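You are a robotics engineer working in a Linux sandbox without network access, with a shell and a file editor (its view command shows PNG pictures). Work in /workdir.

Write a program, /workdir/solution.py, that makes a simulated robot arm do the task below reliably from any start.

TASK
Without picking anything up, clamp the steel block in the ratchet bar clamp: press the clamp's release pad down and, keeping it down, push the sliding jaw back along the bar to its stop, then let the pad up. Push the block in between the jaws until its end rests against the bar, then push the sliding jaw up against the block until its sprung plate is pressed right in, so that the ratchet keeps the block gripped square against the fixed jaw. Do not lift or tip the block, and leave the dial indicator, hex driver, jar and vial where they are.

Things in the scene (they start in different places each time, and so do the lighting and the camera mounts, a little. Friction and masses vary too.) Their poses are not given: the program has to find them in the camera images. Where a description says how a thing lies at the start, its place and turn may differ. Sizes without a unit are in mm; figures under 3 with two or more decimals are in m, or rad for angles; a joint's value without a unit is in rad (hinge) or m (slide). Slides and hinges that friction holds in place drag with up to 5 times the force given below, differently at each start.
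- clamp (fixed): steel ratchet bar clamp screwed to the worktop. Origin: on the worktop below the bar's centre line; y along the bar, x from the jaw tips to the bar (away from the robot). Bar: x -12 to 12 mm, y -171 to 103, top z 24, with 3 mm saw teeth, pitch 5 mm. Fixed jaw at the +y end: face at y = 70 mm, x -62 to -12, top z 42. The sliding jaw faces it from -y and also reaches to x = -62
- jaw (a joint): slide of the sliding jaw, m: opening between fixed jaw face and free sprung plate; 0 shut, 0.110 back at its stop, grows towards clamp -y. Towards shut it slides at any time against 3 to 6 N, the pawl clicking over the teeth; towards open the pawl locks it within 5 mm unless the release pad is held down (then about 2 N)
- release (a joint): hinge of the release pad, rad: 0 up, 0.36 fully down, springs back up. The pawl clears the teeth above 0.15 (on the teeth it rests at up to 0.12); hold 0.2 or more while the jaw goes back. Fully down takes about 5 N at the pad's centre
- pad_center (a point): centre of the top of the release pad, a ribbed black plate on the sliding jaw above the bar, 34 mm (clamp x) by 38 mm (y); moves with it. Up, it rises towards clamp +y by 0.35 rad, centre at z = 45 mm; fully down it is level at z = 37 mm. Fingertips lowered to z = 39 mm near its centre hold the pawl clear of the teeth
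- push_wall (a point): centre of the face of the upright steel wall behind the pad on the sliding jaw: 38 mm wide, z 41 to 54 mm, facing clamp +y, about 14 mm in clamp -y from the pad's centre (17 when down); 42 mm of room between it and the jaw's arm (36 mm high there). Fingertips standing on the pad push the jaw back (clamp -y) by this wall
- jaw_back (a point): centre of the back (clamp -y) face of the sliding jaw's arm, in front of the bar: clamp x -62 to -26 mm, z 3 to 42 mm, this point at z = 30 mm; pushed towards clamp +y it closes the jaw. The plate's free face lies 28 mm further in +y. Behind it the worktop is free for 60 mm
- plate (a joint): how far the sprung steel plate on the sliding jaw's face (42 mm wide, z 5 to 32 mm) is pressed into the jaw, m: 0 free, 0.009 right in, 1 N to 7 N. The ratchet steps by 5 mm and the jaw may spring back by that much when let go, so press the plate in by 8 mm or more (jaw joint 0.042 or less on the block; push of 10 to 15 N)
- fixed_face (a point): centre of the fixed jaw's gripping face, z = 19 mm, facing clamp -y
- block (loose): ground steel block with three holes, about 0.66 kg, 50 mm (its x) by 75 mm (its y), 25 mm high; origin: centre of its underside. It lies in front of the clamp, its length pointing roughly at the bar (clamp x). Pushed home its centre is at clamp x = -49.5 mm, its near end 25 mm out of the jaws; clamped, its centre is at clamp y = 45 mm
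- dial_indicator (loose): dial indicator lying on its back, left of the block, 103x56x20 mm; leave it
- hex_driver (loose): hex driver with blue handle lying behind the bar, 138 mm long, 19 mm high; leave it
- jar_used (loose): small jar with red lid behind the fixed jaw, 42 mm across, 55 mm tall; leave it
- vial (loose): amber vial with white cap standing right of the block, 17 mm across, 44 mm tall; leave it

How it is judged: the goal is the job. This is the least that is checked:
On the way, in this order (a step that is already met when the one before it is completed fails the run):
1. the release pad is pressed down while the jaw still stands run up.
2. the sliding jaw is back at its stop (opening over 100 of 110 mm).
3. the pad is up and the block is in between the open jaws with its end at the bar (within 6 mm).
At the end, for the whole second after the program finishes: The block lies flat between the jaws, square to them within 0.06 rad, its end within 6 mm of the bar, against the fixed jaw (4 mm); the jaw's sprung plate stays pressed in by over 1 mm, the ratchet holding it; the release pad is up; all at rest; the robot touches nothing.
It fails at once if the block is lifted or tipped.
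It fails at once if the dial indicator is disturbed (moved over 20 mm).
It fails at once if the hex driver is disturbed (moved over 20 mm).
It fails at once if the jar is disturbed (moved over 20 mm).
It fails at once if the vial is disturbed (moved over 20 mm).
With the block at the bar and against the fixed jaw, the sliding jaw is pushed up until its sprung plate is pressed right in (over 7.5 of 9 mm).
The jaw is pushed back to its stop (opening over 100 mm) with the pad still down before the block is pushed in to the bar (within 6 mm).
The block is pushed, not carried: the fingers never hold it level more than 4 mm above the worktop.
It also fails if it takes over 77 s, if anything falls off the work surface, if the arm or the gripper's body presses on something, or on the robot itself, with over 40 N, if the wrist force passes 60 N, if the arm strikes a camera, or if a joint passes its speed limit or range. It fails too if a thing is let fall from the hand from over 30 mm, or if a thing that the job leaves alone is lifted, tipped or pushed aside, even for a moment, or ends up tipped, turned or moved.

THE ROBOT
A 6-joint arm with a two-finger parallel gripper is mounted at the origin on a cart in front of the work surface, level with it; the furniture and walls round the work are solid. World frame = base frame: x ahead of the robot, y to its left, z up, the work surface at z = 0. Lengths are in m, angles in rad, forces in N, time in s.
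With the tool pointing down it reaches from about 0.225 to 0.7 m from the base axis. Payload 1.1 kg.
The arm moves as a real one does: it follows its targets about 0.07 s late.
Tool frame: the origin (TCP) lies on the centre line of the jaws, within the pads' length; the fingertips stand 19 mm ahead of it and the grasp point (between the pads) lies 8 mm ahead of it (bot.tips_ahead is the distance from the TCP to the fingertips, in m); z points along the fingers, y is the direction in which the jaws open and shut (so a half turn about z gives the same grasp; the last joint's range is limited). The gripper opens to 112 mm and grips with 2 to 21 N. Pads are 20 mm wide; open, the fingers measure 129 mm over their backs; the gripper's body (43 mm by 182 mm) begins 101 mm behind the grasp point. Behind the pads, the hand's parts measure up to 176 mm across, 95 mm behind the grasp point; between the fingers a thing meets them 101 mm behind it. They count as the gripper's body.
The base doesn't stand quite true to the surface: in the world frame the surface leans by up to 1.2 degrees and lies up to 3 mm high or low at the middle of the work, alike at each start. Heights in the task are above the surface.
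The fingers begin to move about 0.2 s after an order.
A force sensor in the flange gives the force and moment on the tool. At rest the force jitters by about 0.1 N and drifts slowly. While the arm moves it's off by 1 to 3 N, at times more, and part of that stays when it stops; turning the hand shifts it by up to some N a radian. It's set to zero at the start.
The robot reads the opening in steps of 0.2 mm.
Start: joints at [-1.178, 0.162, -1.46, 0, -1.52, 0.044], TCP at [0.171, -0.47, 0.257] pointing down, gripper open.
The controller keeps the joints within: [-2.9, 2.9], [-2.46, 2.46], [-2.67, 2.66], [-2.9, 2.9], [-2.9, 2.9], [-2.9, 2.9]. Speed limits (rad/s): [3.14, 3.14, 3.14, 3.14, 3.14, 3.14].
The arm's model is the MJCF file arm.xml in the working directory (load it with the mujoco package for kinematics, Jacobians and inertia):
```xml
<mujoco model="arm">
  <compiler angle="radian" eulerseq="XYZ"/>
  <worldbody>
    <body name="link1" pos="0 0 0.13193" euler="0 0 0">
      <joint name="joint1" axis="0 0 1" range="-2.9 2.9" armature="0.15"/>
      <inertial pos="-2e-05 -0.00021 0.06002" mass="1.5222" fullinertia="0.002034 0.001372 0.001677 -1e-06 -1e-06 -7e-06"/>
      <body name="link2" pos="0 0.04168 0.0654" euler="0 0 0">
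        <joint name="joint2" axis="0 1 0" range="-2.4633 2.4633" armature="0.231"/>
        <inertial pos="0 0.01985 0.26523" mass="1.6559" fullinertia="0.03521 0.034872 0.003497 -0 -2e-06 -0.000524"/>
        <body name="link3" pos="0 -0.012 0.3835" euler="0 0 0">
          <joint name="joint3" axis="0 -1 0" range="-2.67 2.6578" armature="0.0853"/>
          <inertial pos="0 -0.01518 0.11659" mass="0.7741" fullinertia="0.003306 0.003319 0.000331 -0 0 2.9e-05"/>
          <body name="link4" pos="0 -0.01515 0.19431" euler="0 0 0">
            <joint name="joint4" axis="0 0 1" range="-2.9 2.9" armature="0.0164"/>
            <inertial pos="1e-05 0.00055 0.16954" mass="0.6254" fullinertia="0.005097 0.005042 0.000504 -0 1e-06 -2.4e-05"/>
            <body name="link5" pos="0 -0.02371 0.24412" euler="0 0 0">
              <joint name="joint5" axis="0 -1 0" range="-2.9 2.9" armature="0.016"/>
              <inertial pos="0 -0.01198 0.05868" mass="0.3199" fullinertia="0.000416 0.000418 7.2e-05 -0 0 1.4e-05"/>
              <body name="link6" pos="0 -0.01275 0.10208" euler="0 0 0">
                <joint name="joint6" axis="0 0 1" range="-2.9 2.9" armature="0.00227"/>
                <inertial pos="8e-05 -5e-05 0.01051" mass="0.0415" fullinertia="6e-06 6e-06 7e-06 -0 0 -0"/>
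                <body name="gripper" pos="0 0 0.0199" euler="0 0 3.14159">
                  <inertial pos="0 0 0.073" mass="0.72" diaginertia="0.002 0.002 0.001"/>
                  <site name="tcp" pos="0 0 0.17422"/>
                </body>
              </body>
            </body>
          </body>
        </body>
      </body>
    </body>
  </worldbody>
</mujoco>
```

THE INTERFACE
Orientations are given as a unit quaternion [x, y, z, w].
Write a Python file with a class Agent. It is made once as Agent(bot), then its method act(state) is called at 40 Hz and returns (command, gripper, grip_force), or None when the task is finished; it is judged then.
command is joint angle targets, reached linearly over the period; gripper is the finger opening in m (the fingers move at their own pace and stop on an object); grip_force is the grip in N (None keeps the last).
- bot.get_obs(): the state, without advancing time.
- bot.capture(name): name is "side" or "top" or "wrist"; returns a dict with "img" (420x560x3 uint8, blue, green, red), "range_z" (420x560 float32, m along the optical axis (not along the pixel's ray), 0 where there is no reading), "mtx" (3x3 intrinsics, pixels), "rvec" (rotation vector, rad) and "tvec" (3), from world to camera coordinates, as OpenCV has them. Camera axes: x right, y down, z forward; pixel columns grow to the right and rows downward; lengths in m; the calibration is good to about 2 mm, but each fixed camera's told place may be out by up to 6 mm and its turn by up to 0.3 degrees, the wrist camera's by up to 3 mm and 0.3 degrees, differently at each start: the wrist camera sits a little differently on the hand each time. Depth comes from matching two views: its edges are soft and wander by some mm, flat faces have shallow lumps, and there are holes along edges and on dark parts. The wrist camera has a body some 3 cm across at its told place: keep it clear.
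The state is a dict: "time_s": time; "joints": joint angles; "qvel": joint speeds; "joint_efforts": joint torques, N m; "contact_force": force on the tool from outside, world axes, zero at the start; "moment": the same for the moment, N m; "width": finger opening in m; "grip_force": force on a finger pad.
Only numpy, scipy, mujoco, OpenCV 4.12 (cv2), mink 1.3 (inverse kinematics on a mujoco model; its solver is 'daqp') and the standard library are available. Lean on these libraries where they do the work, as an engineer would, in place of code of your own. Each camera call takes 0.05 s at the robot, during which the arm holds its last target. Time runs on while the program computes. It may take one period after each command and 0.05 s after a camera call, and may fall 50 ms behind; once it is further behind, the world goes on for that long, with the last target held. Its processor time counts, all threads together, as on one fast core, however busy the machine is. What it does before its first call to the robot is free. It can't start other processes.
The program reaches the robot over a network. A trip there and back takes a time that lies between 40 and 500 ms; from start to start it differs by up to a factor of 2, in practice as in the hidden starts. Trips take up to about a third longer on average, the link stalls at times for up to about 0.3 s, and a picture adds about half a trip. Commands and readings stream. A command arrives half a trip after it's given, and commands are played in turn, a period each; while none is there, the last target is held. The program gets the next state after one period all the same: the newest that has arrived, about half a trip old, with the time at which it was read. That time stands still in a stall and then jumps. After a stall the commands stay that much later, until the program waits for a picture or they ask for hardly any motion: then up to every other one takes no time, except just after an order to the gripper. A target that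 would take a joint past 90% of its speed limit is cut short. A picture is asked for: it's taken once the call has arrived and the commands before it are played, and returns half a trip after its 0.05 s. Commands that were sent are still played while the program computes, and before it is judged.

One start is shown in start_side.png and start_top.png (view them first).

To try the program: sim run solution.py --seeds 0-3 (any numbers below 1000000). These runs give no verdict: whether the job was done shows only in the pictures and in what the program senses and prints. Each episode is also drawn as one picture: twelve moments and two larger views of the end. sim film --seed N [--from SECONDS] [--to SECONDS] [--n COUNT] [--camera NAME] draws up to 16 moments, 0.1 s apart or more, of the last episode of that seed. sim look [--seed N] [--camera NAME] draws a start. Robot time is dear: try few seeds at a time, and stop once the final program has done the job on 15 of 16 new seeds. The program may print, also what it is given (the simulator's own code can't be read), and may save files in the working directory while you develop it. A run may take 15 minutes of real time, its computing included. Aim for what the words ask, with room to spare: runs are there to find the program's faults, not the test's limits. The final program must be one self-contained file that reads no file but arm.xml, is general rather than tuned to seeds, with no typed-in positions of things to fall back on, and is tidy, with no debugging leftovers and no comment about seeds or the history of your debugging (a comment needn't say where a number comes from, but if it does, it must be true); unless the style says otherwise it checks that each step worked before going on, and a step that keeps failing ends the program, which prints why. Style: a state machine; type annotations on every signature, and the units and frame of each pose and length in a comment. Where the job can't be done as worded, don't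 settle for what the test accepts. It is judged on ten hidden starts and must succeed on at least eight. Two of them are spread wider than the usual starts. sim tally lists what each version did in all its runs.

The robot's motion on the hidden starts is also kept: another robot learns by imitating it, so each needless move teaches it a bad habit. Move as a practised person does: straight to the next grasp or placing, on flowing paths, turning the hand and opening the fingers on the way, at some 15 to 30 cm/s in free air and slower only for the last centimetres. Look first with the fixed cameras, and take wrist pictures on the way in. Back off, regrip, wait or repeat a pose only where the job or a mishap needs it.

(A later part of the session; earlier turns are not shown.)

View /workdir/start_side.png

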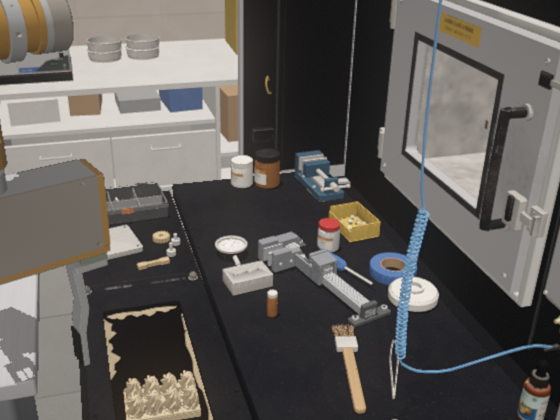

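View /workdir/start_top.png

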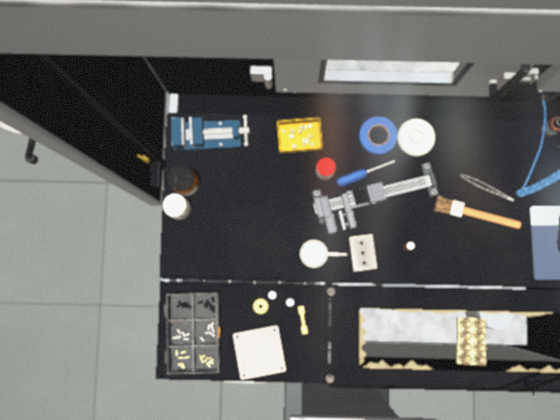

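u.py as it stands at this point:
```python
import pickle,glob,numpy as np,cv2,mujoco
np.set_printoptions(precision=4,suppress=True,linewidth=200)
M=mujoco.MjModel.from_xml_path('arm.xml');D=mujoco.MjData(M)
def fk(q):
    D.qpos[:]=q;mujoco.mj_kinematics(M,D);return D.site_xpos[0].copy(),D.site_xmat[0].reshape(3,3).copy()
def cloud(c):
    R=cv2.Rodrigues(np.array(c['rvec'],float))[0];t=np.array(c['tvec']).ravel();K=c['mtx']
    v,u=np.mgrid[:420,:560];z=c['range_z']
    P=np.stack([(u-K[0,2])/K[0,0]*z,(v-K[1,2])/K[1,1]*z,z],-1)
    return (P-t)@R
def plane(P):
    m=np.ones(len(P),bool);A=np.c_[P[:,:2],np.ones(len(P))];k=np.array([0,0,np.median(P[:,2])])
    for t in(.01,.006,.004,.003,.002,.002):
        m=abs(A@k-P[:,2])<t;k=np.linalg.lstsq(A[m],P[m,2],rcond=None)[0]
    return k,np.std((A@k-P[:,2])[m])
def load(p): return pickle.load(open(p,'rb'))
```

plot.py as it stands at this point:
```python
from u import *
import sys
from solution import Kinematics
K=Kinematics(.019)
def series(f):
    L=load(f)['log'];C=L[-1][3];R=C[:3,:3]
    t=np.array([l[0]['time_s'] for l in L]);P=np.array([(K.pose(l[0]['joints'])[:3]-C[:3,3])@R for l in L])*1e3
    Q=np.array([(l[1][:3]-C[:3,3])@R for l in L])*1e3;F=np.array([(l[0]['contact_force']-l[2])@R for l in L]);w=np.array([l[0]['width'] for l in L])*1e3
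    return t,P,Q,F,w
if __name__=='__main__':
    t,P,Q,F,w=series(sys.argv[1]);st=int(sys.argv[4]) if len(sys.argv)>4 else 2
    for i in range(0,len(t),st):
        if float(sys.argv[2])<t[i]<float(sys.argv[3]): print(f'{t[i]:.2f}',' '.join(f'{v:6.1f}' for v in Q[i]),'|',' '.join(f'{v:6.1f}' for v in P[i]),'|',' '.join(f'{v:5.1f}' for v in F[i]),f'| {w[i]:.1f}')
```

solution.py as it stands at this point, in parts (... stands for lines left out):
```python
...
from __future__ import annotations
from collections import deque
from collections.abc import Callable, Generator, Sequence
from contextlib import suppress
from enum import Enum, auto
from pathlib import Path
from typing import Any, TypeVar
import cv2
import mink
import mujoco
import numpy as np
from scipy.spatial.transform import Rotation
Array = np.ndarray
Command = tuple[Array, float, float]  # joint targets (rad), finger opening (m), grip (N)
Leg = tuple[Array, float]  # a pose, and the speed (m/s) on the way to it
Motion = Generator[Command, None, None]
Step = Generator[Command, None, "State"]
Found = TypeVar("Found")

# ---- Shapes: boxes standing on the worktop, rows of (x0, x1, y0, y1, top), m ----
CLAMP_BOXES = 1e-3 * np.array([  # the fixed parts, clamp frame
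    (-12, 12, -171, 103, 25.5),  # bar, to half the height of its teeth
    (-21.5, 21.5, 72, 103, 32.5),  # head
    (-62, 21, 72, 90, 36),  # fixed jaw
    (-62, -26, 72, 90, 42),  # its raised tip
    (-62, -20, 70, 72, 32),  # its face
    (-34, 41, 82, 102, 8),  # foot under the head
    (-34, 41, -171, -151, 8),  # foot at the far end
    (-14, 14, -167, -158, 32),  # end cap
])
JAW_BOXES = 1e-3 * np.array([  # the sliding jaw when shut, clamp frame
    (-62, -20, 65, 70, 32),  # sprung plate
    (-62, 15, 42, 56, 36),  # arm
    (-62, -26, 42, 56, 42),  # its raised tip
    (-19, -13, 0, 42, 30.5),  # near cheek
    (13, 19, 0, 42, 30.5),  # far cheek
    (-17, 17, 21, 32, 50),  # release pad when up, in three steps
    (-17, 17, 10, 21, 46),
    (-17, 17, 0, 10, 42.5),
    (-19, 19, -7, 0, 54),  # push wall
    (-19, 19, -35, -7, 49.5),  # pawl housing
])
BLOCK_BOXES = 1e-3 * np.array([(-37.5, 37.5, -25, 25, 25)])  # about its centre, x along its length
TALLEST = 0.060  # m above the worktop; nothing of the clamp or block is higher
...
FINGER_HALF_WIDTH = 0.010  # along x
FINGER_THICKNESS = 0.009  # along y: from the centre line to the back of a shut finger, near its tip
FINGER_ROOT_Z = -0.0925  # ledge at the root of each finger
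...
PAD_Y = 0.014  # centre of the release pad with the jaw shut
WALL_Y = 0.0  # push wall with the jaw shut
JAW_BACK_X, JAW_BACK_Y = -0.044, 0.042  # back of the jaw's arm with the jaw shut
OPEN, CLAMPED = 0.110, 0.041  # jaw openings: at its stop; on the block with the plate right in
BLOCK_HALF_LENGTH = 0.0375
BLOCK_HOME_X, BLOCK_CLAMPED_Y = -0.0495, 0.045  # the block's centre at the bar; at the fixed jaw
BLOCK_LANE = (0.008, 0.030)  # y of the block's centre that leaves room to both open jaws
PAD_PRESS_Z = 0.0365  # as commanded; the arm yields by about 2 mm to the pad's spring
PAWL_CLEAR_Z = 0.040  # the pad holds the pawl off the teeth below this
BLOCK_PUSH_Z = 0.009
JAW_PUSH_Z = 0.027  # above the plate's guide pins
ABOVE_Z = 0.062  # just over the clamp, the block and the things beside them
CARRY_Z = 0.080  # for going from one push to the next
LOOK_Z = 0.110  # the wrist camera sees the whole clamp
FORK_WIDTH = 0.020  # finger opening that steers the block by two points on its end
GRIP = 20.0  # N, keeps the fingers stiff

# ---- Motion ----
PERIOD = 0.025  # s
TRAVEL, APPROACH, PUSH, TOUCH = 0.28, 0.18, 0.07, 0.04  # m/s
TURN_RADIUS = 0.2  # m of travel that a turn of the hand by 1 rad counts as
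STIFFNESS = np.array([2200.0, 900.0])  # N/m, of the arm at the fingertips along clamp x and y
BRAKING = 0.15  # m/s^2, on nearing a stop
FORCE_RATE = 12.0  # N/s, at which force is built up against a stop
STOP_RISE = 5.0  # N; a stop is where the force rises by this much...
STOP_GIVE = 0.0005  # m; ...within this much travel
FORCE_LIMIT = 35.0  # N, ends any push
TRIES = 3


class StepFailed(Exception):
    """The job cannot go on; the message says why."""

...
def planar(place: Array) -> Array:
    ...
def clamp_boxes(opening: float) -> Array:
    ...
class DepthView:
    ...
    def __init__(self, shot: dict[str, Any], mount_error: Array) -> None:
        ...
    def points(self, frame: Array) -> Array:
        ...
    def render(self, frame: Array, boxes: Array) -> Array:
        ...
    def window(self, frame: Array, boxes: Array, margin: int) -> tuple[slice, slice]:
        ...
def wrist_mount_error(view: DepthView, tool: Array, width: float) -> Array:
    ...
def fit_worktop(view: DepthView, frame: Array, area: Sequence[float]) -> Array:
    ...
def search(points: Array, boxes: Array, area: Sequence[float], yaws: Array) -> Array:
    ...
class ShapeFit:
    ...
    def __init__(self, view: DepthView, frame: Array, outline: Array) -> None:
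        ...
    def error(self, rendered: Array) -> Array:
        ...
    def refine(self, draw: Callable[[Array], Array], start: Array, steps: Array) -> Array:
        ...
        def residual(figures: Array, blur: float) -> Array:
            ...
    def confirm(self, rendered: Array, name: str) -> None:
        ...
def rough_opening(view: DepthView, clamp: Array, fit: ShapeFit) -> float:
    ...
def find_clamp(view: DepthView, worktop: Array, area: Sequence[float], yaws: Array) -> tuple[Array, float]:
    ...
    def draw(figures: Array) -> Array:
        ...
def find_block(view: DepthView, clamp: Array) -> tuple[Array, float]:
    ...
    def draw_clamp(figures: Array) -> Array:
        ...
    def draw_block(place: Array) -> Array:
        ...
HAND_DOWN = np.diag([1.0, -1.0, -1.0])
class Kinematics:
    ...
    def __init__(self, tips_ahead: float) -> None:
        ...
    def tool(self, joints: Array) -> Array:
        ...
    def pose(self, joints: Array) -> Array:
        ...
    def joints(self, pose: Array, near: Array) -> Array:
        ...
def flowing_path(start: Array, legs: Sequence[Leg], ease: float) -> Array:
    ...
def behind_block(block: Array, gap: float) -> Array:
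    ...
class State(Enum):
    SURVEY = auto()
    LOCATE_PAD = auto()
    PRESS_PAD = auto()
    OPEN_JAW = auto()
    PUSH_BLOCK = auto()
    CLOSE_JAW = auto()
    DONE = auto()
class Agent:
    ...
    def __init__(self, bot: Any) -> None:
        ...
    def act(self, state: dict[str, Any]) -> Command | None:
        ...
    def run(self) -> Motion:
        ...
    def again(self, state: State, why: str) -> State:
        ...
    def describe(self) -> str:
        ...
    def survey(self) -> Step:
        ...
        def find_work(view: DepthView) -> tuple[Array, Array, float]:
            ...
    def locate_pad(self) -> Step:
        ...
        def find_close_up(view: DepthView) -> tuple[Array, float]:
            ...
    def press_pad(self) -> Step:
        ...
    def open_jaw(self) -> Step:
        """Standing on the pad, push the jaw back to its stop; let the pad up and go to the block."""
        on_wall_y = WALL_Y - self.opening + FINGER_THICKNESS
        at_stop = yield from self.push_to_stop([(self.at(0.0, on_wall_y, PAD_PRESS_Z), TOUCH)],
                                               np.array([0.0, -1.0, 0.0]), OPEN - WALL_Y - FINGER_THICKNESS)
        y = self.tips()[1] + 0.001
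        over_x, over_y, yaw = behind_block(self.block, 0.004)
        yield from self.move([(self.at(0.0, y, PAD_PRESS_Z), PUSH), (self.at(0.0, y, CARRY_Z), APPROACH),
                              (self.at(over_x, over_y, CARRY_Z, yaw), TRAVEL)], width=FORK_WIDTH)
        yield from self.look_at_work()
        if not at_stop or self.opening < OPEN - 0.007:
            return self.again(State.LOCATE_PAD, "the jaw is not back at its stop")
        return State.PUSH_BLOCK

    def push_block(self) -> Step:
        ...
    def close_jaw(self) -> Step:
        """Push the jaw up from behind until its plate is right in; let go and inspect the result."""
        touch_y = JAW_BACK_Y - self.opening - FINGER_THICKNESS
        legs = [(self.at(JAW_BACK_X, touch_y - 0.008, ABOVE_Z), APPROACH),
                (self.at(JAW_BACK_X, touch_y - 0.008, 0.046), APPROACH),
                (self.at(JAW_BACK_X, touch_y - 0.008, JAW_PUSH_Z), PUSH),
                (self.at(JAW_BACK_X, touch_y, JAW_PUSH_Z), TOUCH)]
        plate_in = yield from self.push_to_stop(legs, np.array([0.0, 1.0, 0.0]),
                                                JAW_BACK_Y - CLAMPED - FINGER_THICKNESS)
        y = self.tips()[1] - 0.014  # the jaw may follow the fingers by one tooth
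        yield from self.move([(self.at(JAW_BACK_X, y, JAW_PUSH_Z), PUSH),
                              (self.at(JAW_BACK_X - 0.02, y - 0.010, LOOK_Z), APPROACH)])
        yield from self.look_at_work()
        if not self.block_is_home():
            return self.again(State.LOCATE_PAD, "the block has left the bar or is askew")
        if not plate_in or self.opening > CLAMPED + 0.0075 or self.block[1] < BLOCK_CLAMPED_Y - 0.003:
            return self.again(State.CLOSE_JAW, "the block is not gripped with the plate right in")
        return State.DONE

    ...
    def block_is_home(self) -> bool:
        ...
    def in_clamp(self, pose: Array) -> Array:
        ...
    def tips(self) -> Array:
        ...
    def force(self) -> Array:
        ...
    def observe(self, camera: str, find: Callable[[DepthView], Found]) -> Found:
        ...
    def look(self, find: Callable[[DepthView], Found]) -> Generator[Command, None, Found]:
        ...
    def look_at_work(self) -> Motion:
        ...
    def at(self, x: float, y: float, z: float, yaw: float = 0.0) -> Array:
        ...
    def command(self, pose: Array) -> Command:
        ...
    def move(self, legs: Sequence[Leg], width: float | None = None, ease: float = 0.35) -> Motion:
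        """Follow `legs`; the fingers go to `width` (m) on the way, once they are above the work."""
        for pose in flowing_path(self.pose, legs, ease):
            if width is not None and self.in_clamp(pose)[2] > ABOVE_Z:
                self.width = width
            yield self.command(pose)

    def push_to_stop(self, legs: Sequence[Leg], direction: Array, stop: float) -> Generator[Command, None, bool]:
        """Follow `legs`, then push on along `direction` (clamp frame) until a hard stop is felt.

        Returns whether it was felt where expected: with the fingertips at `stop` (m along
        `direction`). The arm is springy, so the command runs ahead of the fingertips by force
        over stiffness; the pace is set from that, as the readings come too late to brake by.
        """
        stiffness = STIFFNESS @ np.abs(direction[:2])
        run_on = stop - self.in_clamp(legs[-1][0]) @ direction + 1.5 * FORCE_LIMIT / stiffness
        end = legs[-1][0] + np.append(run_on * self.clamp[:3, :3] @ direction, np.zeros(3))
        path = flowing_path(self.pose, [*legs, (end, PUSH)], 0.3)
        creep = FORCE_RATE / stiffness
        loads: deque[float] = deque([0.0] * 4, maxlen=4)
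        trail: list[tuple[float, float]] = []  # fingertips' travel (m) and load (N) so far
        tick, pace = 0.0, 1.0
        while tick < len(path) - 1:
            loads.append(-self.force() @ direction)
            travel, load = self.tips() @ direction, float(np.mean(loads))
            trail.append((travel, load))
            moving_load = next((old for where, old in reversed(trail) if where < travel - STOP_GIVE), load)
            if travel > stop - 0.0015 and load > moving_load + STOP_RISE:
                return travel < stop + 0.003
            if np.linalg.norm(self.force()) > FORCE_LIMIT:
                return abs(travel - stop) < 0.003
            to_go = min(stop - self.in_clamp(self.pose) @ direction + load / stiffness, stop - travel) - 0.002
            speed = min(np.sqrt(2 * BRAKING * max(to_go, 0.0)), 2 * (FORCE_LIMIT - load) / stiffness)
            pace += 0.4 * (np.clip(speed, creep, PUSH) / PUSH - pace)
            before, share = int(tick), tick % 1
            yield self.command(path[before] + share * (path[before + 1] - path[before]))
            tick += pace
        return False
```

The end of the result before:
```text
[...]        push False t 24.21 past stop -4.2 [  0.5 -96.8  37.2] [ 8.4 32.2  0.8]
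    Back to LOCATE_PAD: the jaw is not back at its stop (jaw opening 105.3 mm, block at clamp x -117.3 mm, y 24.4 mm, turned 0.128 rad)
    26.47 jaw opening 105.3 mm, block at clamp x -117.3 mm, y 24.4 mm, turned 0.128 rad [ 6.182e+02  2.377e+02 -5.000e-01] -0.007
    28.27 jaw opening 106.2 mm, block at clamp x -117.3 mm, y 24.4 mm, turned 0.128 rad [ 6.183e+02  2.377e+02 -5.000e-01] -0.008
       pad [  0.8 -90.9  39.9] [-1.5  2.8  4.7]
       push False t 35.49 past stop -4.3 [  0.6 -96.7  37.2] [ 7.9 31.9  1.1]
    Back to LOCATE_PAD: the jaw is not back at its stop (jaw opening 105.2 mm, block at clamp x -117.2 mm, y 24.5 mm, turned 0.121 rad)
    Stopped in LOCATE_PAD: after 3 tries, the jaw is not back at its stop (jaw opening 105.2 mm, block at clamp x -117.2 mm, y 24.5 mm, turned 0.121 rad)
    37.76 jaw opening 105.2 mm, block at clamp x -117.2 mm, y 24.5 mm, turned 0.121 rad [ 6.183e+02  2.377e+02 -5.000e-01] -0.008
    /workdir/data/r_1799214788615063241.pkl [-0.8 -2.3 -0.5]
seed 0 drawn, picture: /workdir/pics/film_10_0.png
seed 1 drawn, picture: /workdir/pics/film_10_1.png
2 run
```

```bash
cd /workdir; cat > ov.py <<'E'
from u import *
import sys,solution as S
K=S.Kinematics(.019)
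def overlay(img,view,fr,boxes,s,col=(0,0,255)):
    cam=np.linalg.inv(fr)@view.camera
    for b in boxes:
        c=np.array([(b[0],b[2],b[4]),(b[1],b[2],b[4]),(b[1],b[3],b[4]),(b[0],b[3],b[4])]);p=(c-cam[:3,3])@cam[:3,:3]@view.intrinsics.T
        cv2.polylines(img,[(((p[:,:2]/p[:,2:]+.5)*s-.5)*16).astype(np.int32)],True,col,1,cv2.LINE_AA,4)
def views(f):
    d=load(f);C=d['log'][-1][3]
    return C,[(S.DepthView(c,K.tool(st['joints'])[:3,:3]@d['me']),c['img']) for n,c,st in d['shots'][2:]]
def ortho(v,img,C,z,s=7):
    X,Y=np.mgrid[30:-100:-1/s,115:-130:-1/s]*1e-3;cam=np.linalg.inv(C)@v.camera
    p=(np.dstack([X,Y,X*0+z])-cam[:3,3])@cam[:3,:3]@v.intrinsics.T
    o=cv2.remap(img,(p[...,0]/p[...,2]).astype('f4'),(p[...,1]/p[...,2]).astype('f4'),cv2.INTER_CUBIC)
    for y in range(-120,115,10): o[::6,(115-y)*s]=(0,0,255);cv2.putText(o,str(y),((115-y)*s,12),0,.4,(0,255,255))
    for x in range(-90,30,10): o[(30-x)*s,::6]=(0,0,255);cv2.putText(o,str(x),(0,(30-x)*s),0,.4,(0,255,255))
    return o
if __name__=='__main__':
    C,V=views(sys.argv[1]);print(len(V))
    cv2.imwrite('a.png',np.vstack([ortho(*V[2],C,.028),ortho(*V[3],C,.028)]))
E
python ov.py data/r_1799214779304270386.pkl; python plot.py data/r_1799214779304270386.pkl 22 24.6 2
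```

View /workdir/a.png

View /workdir/pics/film_10_0.png

```text
5
22.01  -44.0    3.8   27.0 |  -44.1  -17.0   26.2 |   0.7 -11.3   2.6 | 0.4
22.07  -44.0    4.6   27.0 |  -44.1  -14.1   26.2 |   1.0  -7.5   4.9 | 0.4
22.11  -44.0    5.2   27.0 |  -44.1  -13.0   26.2 |   0.8 -10.5   3.0 | 0.4
22.17  -44.0    5.9   27.0 |  -44.1  -12.5   26.2 |   0.8 -12.0   2.9 | 0.4
22.21  -44.0    6.6   27.0 |  -44.1  -12.2   26.2 |   1.2 -12.3   2.6 | 0.4
22.27  -44.0    7.2   27.0 |  -44.1  -11.9   26.2 |   0.9 -12.2   3.0 | 0.4
22.31  -44.0    7.9   27.0 |  -44.1  -11.7   26.2 |   1.0 -12.5   2.7 | 0.4
22.37  -44.0    8.6   27.0 |  -44.1  -10.7   26.2 |   1.0 -10.1   3.3 | 0.4
22.42  -44.0    9.2   27.0 |  -44.1   -9.6   26.2 |   1.0 -11.6   2.9 | 0.4
22.46  -44.0    9.9   27.0 |  -44.1   -9.6   26.2 |   1.3 -11.8   2.7 | 0.4
22.52  -44.0   10.6   27.0 |  -44.1   -9.4   26.2 |   1.2 -12.4   3.0 | 0.4
22.57  -44.0   11.2   27.0 |  -44.1   -9.2   26.2 |   1.4 -13.4   2.7 | 0.4
22.62  -44.0   11.9   27.0 |  -44.1   -8.9   26.2 |   1.2 -13.5   2.5 | 0.4
22.66  -44.0   12.6   27.0 |  -44.1   -8.7   26.2 |   1.2 -13.8   2.3 | 0.4
22.72  -44.0   13.2   27.0 |  -44.1   -8.4   26.3 |   1.4 -14.3   2.1 | 0.4
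22.76  -44.0   13.9   27.0 |  -44.1   -8.2   26.3 |   1.0 -14.1   2.1 | 0.4
22.81  -44.0   14.6   27.0 |  -44.1   -7.9   26.3 |   1.2 -14.5   1.9 | 0.4
22.87  -44.0   15.2   27.0 |  -44.1   -7.6   26.3 |   2.1 -14.4   1.8 | 0.4
22.91  -44.0   15.9   27.0 |  -44.1   -7.4   26.3 |   1.4 -14.7   1.7 | 0.4
22.96  -44.0   16.6   27.0 |  -44.1   -7.2   26.3 |   1.2 -15.1   1.4 | 0.4
23.01  -44.0   17.2   27.0 |  -44.1   -6.9   26.3 |   1.3 -15.6   1.7 | 0.4
23.06  -44.0   17.9   27.0 |  -44.1   -6.6   26.3 |   1.3 -16.5   1.5 | 0.4
23.11  -44.0   18.6   27.0 |  -44.1   -5.5   26.3 |   1.3 -15.0   1.5 | 0.4
23.16  -44.0   19.2   27.0 |  -44.1   -4.6   26.3 |   1.2 -15.5   1.5 | 0.4
23.21  -44.0   19.9   27.0 |  -44.1   -4.5   26.3 |   1.6 -16.3   0.7 | 0.4
23.26  -44.0   20.6   27.0 |  -44.1   -4.5   26.3 |   1.6 -16.8   0.7 | 0.4
23.32  -44.0   21.2   27.0 |  -44.1   -4.4   26.3 |   1.7 -17.2   0.5 | 0.4
23.37  -44.0   21.9   27.0 |  -44.1   -4.4   26.3 |   1.9 -17.7   0.6 | 0.4
23.41  -44.0   22.6   27.0 |  -44.1   -4.4   26.3 |   1.6 -18.1   0.2 | 0.4
23.46  -44.0   23.2   27.0 |  -44.1   -4.4   26.3 |   1.9 -18.7   0.3 | 0.4
23.52  -44.0   23.9   27.0 |  -44.1   -4.4   26.3 |   1.7 -18.9  -0.2 | 0.4
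23.57  -44.0   24.6   27.0 |  -44.2   -4.4   26.3 |   2.2 -19.9  -0.5 | 0.4
23.61  -44.0   25.2   27.0 |  -44.2   -4.4   26.3 |   2.0 -20.2  -0.4 | 0.4
23.66  -44.0   25.9   27.0 |  -44.2   -4.4   26.3 |   1.9 -20.8  -0.4 | 0.4
23.72  -44.0   25.9   27.0 |  -44.2   -4.3   26.3 |   1.8 -21.2  -0.2 | 0.4
23.77  -44.0   25.5   27.0 |  -44.2   -4.3   26.3 |   2.0 -21.9  -0.4 | 0.4
23.81  -44.0   24.4   27.0 |  -44.2   -4.3   26.4 |   2.0 -22.2  -0.3 | 0.4
23.87  -44.0   22.4   27.0 |  -44.2   -4.3   26.4 |   1.9 -22.4  -0.5 | 0.4
23.91  -44.0   19.6   27.0 |  -44.2   -4.3   26.4 |   2.4 -22.7  -0.3 | 0.4
23.97  -44.0   16.3   27.0 |  -44.2   -4.3   26.4 |   2.0 -22.4  -0.5 | 0.4
24.01  -44.0   12.8   27.0 |  -44.2   -4.3   26.4 |   1.7 -22.7  -0.2 | 0.4
24.06  -44.0    9.3   27.0 |  -44.2   -4.3   26.4 |   2.1 -22.6  -0.8 | 0.4
24.06  -44.0    5.8   27.0 |  -44.2   -4.3   26.4 |   2.1 -22.6  -0.8 | 0.4
24.06  -44.0    2.3   27.0 |  -44.2   -4.3   26.4 |   2.1 -22.6  -0.8 | 0.4
24.06  -44.0   -1.2   27.0 |  -44.2   -4.3   26.4 |   2.1 -22.6  -0.8 | 0.4
24.06  -44.0   -4.7   27.0 |  -44.2   -4.3   26.4 |   2.1 -22.6  -0.8 | 0.4
24.32  -44.0   -8.2   27.0 |  -44.1   -4.4   26.3 |   1.5 -14.4   0.6 | 0.4
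24.36  -44.1  -11.6   27.4 |  -44.1   -4.4   26.3 |   1.5 -14.4   0.6 | 0.4
24.40  -44.5  -14.7   28.9 |  -44.1   -4.4   26.3 |   1.5 -14.4   0.7 | 0.4
24.47  -45.3  -17.2   32.3 |  -44.1   -4.4   26.3 |   0.7 -10.4   1.6 | 0.4
24.52  -46.7  -19.1   38.0 |  -44.1   -4.5   26.2 |   0.3  -7.0   2.4 | 0.4
24.56  -48.5  -20.5   45.5 |  -44.0   -4.5   26.2 |   0.3  -4.0   2.4 | 0.4
```

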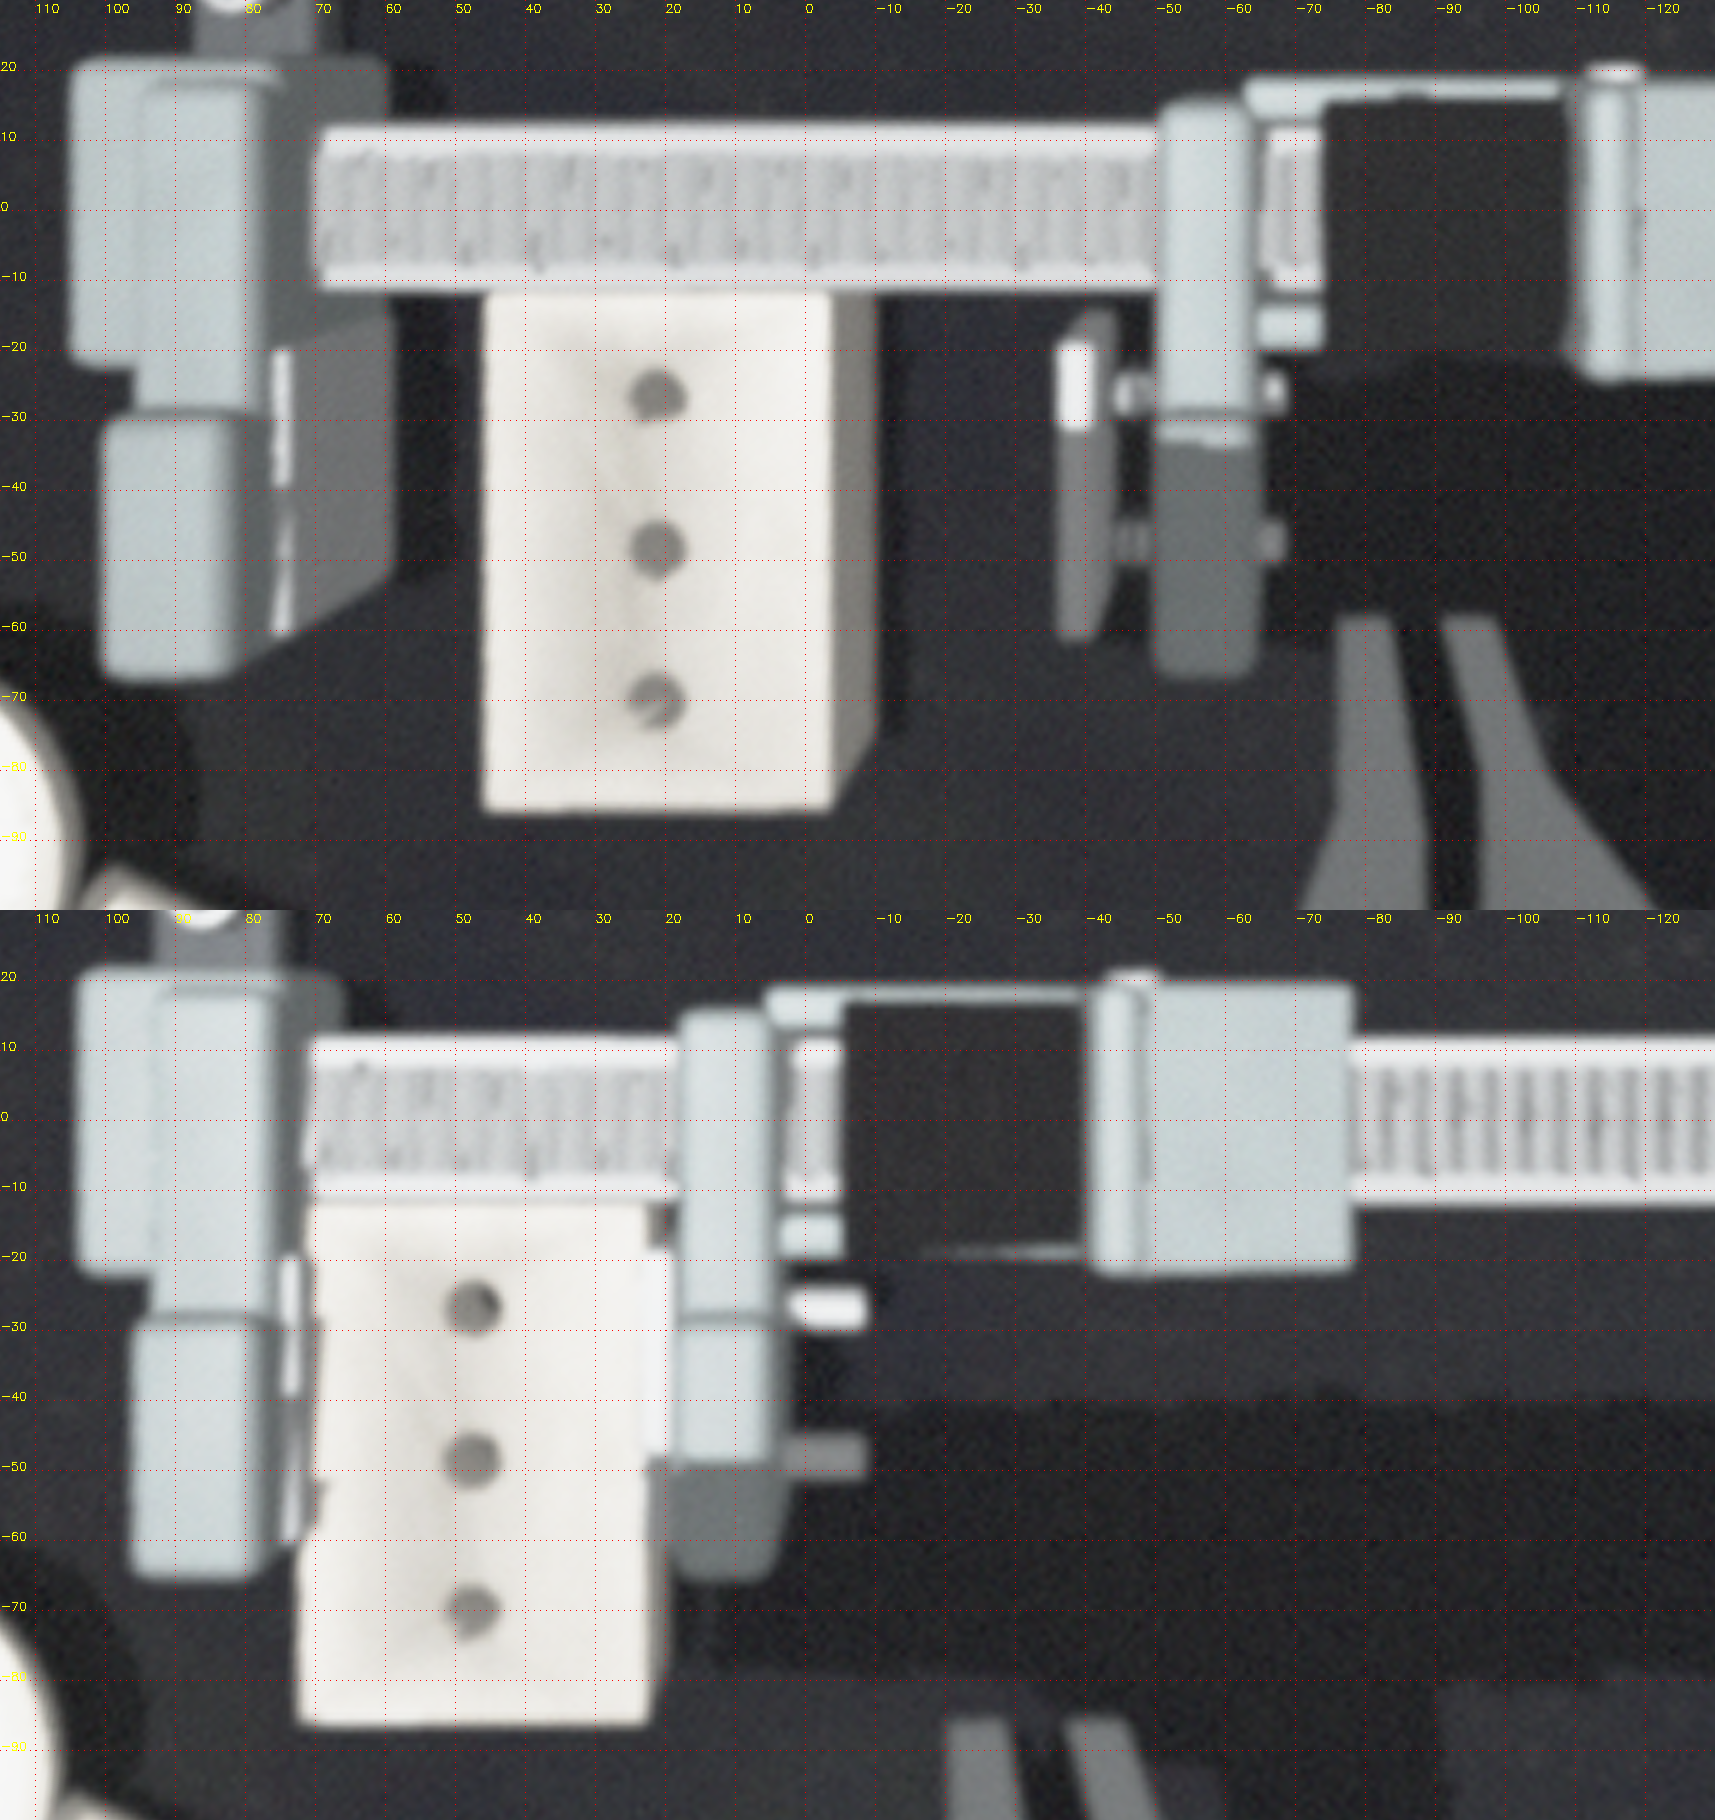

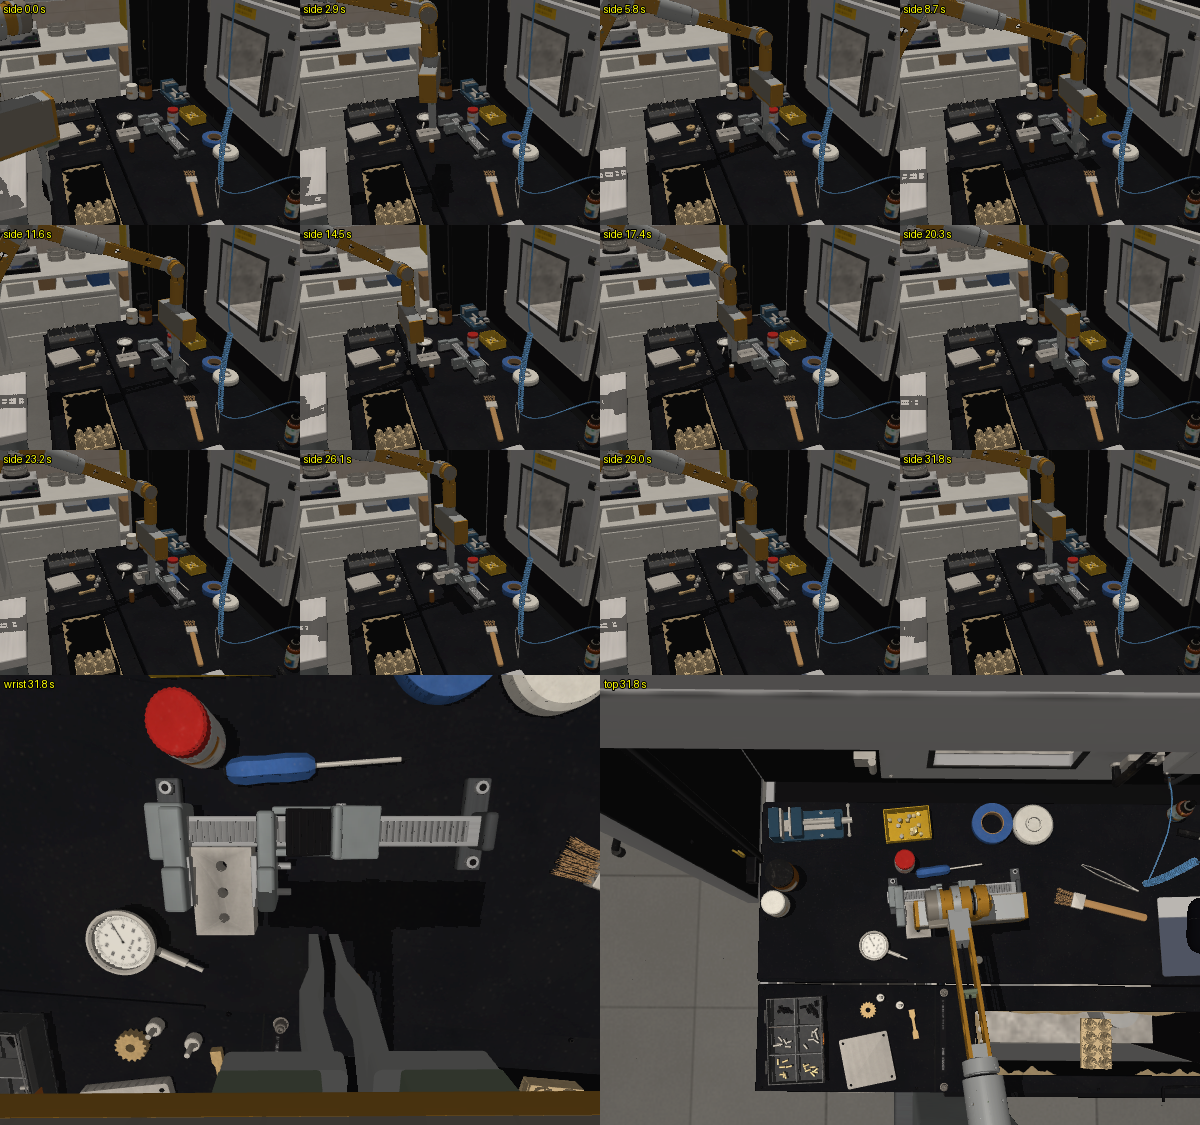

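```bash
cd /workdir; python - <<'E'
s=open('solution.py').read()
a=s.index("    (-21.5, 21.5, 72");b=s.index("JAW_BOXES =")
s=s[:a]+'''    (-21.5, 21.5, 69, 100, 32.5),  # head
    (-62, 21, 69, 87, 36),  # fixed jaw
    (-62, -26, 69, 87, 42),  # its raised tip
    (-62, -20, 67, 69, 32),  # its facing, as the depth pictures show it
    (-34, 41, 79, 99, 8),  # foot under the head
    (-34, 41, -174, -154, 8),  # foot at the far end
    (-14, 14, -170, -161, 32),  # end cap
])
'''+s[b:]
s=s.replace("(-12, 12, -171, 103, 25.5)","(-12, 12, -171, 101, 25.5)")
s=s.replace("[2200.0, 900.0]","[2200.0, 800.0]")
s=s.replace("FORCE_LIMIT = 35.0","STOP_TOLERANCE = 0.003  # m, between where a stop is expected and where it is felt\nCLAMPING_FORCE = 15.0  # N, the least that the jaw is pushed shut with\nFORCE_LIMIT = 35.0")
s=s.replace('''    def push_to_stop(self, legs: Sequence[Leg], direction: Array, stop: float) -> Generator[Command, None, bool]:
        """Follow `legs`, then push on along `direction` (clamp frame) until a hard stop is felt.

        Returns whether it was felt where expected: with the fingertips at `stop` (m along
        `direction`). The arm is springy, so the command runs ahead of the fingertips by force
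        over stiffness; the pace is set from that, as the readings come too late to brake by.
''','''    def push_to_stop(self, legs: Sequence[Leg], direction: Array, stop: float,
                     least_load: float = 0.0) -> Generator[Command, None, bool]:
        """Follow `legs`, then push on along `direction` (clamp frame) until a hard stop is felt.

        The stop is loaded with `least_load` (N) or more. Returns whether it was felt where
        expected: with the fingertips at `stop` (m along `direction`). The arm is springy, so the
        command runs ahead of the fingertips by force over stiffness; the pace is set from that,
        as the readings come too late to brake by.
''')
a=s.index("            moving_load = next(");b=s.index("            to_go =")
s=s[:a]+'''            drag = max((old for where, old in trail if where < travel - STOP_GIVE), default=load)
            stopped = travel > stop - STOP_TOLERANCE and load > max(drag + STOP_RISE, least_load)
            if stopped or np.linalg.norm(self.force()) > FORCE_LIMIT:
                return abs(travel - stop) < STOP_TOLERANCE
'''+s[b:]
s=s.replace("JAW_BACK_Y - CLAMPED - FINGER_THICKNESS)","JAW_BACK_Y - CLAMPED - FINGER_THICKNESS, CLAMPING_FORCE)")
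s=s.replace('''        y = self.tips()[1] - 0.014  # the jaw may follow the fingers by one tooth
        yield from self.move([(self.at(JAW_BACK_X, y, JAW_PUSH_Z), PUSH),
                              (self.at(JAW_BACK_X - 0.02, y - 0.010, LOOK_Z), APPROACH)])''','''        y = self.tips()[1]
        yield from self.move([(self.at(JAW_BACK_X, y, JAW_PUSH_Z), APPROACH),
                              (self.at(JAW_BACK_X, y - 0.014, JAW_PUSH_Z), PUSH),  # the jaw may follow by a tooth
                              (self.at(JAW_BACK_X - 0.02, y - 0.024, LOOK_Z), APPROACH)])''')
open('solution.py','w').write(s)
t=open('logtail.txt').read().replace("legs,d,stop)","legs,d,stop,*a)").replace("import pickle as _p","np.set_printoptions(suppress=True)\nimport pickle as _p")
open('logtail.txt','w').write(t)
E
cat solution.py logtail.txt > dev.py; sim run dev.py --seeds 1-4 --film
```

```text
seed 1: ran (24.79 s, 0.56 s of it while the program computed)
  peaks (forces smoothed over 0.04 s; joint_speed as a share of its limit): {'wrist_N': 28.71, 'joint_speed': 0.22}
  printed:
    0.0 jaw opening 17.0 mm, block at clamp x -115.3 mm, y 22.8 mm, turned 0.139 rad [616.  250.1  -7.7] -0.011
       pad [ 1.1 -1.1 40. ] [-1.1  0.9  2.7]
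       push True t 8.94 past stop 0.5 [  -0.3 -101.5   36.5] [ 0.5 12.7  4.9]
    10.6 jaw opening 109.4 mm, block at clamp x -117.4 mm, y 20.2 mm, turned 0.133 rad [618.5 241.7  -0.4] -0.011
       push True t 16.27 past stop -0.3 [-97.3  20.2   9.2] [-7.8 -1.4  3.9]
    17.71 jaw opening 110.0 mm, block at clamp x -49.4 mm, y 19.6 mm, turned 0.007 rad [618.5 241.7  -0.4] -0.011
       push True t 21.70 past stop 0.6 [-45.6  -7.4  25.7] [ -7.8 -22.4   9.8]
    Done: jaw opening 40.7 mm, block at clamp x -48.8 mm, y 44.0 mm, turned -0.008 rad
    22.95 jaw opening 40.7 mm, block at clamp x -48.8 mm, y 44.0 mm, turned -0.008 rad [618.5 241.7  -0.4] -0.011
    /workdir/data/r_1799214909099319550.pkl [-0.8 -2.3 -0.5]
seed 2: ran (23.17 s, 0.6 s of it while the program computed)
  peaks (forces smoothed over 0.04 s; joint_speed as a share of its limit): {'wrist_N': 25.03, 'joint_speed': 0.25}
  printed:
    0.0 jaw opening 23.4 mm, block at clamp x -118.8 mm, y 18.0 mm, turned -0.183 rad [633.4  42.7   6.3] -0.027
    3.87 jaw opening 20.9 mm, block at clamp x -118.8 mm, y 18.0 mm, turned -0.183 rad [627.   38.8  -3.2] -0.023
       pad [ 0.9 -5.  39.6] [0.2 3.5 3.7]
       push True t 7.74 past stop -0.0 [   1.8 -101.    36.7] [ 0.8 13.2  5.8]
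    9.39 jaw opening 110.1 mm, block at clamp x -118.0 mm, y 18.8 mm, turned -0.130 rad [627.   38.8  -3.2] -0.023
       push True t 14.81 past stop -0.7 [-97.7  18.5   9.1] [-7.6  0.6  3.9]
    16.25 jaw opening 109.9 mm, block at clamp x -49.2 mm, y 18.7 mm, turned -0.002 rad [627.   38.8  -3.2] -0.023
       push True t 20.14 past stop 1.1 [-44.7  -6.9  27.1] [ -0.1 -21.3   2.3]
    Done: jaw opening 40.7 mm, block at clamp x -49.6 mm, y 43.8 mm, turned -0.011 rad
    21.4 jaw opening 40.7 mm, block at clamp x -49.6 mm, y 43.8 mm, turned -0.011 rad [627.   38.8  -3.2] -0.023
    /workdir/data/r_1799214908106644129.pkl [-2.2  0.   0.7]
seed 3: ran (23.89 s, 0.55 s of it while the program computed)
  peaks (forces smoothed over 0.04 s; joint_speed as a share of its limit): {'wrist_N': 19.52, 'joint_speed': 0.27}
  printed:
    0.0 jaw opening 39.1 mm, block at clamp x -123.2 mm, y 13.2 mm, turned -0.204 rad [617.9 102.3   0.6] 0.158
    4.08 jaw opening 36.9 mm, block at clamp x -123.2 mm, y 13.2 mm, turned -0.204 rad [617.1 104.3  -2.1] 0.152
       pad [  0.5 -21.5  39.7] [0.8 2.3 3.7]
       push True t 8.32 past stop 0.4 [  -0.  -101.4   36.8] [-0.7 14.1  7.5]
    10.02 jaw opening 109.4 mm, block at clamp x -124.4 mm, y 13.4 mm, turned -0.100 rad [617.1 104.3  -2.1] 0.152
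       push True t 15.95 past stop -0.5 [-97.5  13.3   9.1] [-8.3  0.1  5.5]
    17.42 jaw opening 109.8 mm, block at clamp x -49.4 mm, y 12.8 mm, turned -0.001 rad [617.1 104.3  -2.1] 0.152
       push True t 20.93 past stop 0.8 [-44.6  -7.2  25.9] [  0.7 -17.8  -1.3]
    Done: jaw opening 40.5 mm, block at clamp x -50.1 mm, y 44.0 mm, turned -0.011 rad
    22.12 jaw opening 40.5 mm, block at clamp x -50.1 mm, y 44.0 mm, turned -0.011 rad [617.1 104.3  -2.1] 0.152
    /workdir/data/r_1799214908795841478.pkl [ 0.3 -0.1 -1.3]
seed 4: ran (23.95 s, 0.56 s of it while the program computed)
  peaks (forces smoothed over 0.04 s; joint_speed as a share of its limit): {'wrist_N': 20.31, 'joint_speed': 0.26}
  printed:
    0.0 jaw opening 14.7 mm, block at clamp x -117.5 mm, y 23.5 mm, turned 0.031 rad [612.  134.8  -0.6] 0.093
       pad [ 2.1  0.8 39.6] [0.1 2.9 3.2]
       push True t 8.67 past stop 0.7 [  -1.  -101.7   36.5] [ 1.7 12.5  6.5]
    10.27 jaw opening 109.4 mm, block at clamp x -119.0 mm, y 23.9 mm, turned -0.028 rad [617.9 131.5  -1.7] 0.1
       push True t 15.76 past stop -0.3 [-97.3  23.9   9.1] [-7.7  0.   5. ]
    17.24 jaw opening 110.1 mm, block at clamp x -49.5 mm, y 22.9 mm, turned -0.004 rad [617.9 131.5  -1.7] 0.1
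       push True t 20.94 past stop 0.6 [-44.2  -7.4  27.2] [ -0.2 -17.8   2.9]
    Done: jaw opening 40.8 mm, block at clamp x -49.8 mm, y 43.9 mm, turned 0.001 rad
    22.18 jaw opening 40.8 mm, block at clamp x -49.8 mm, y 43.9 mm, turned 0.001 rad [617.9 131.5  -1.7] 0.1
    /workdir/data/r_1799214909831193146.pkl [ 0.8 -0.2  2.6]
seed 1 drawn, picture: /workdir/pics/film_14_1.png
seed 2 drawn, picture: /workdir/pics/film_14_2.png
seed 3 drawn, picture: /workdir/pics/film_14_3.png
seed 4 drawn, picture: /workdir/pics/film_14_4.png
4 run
```

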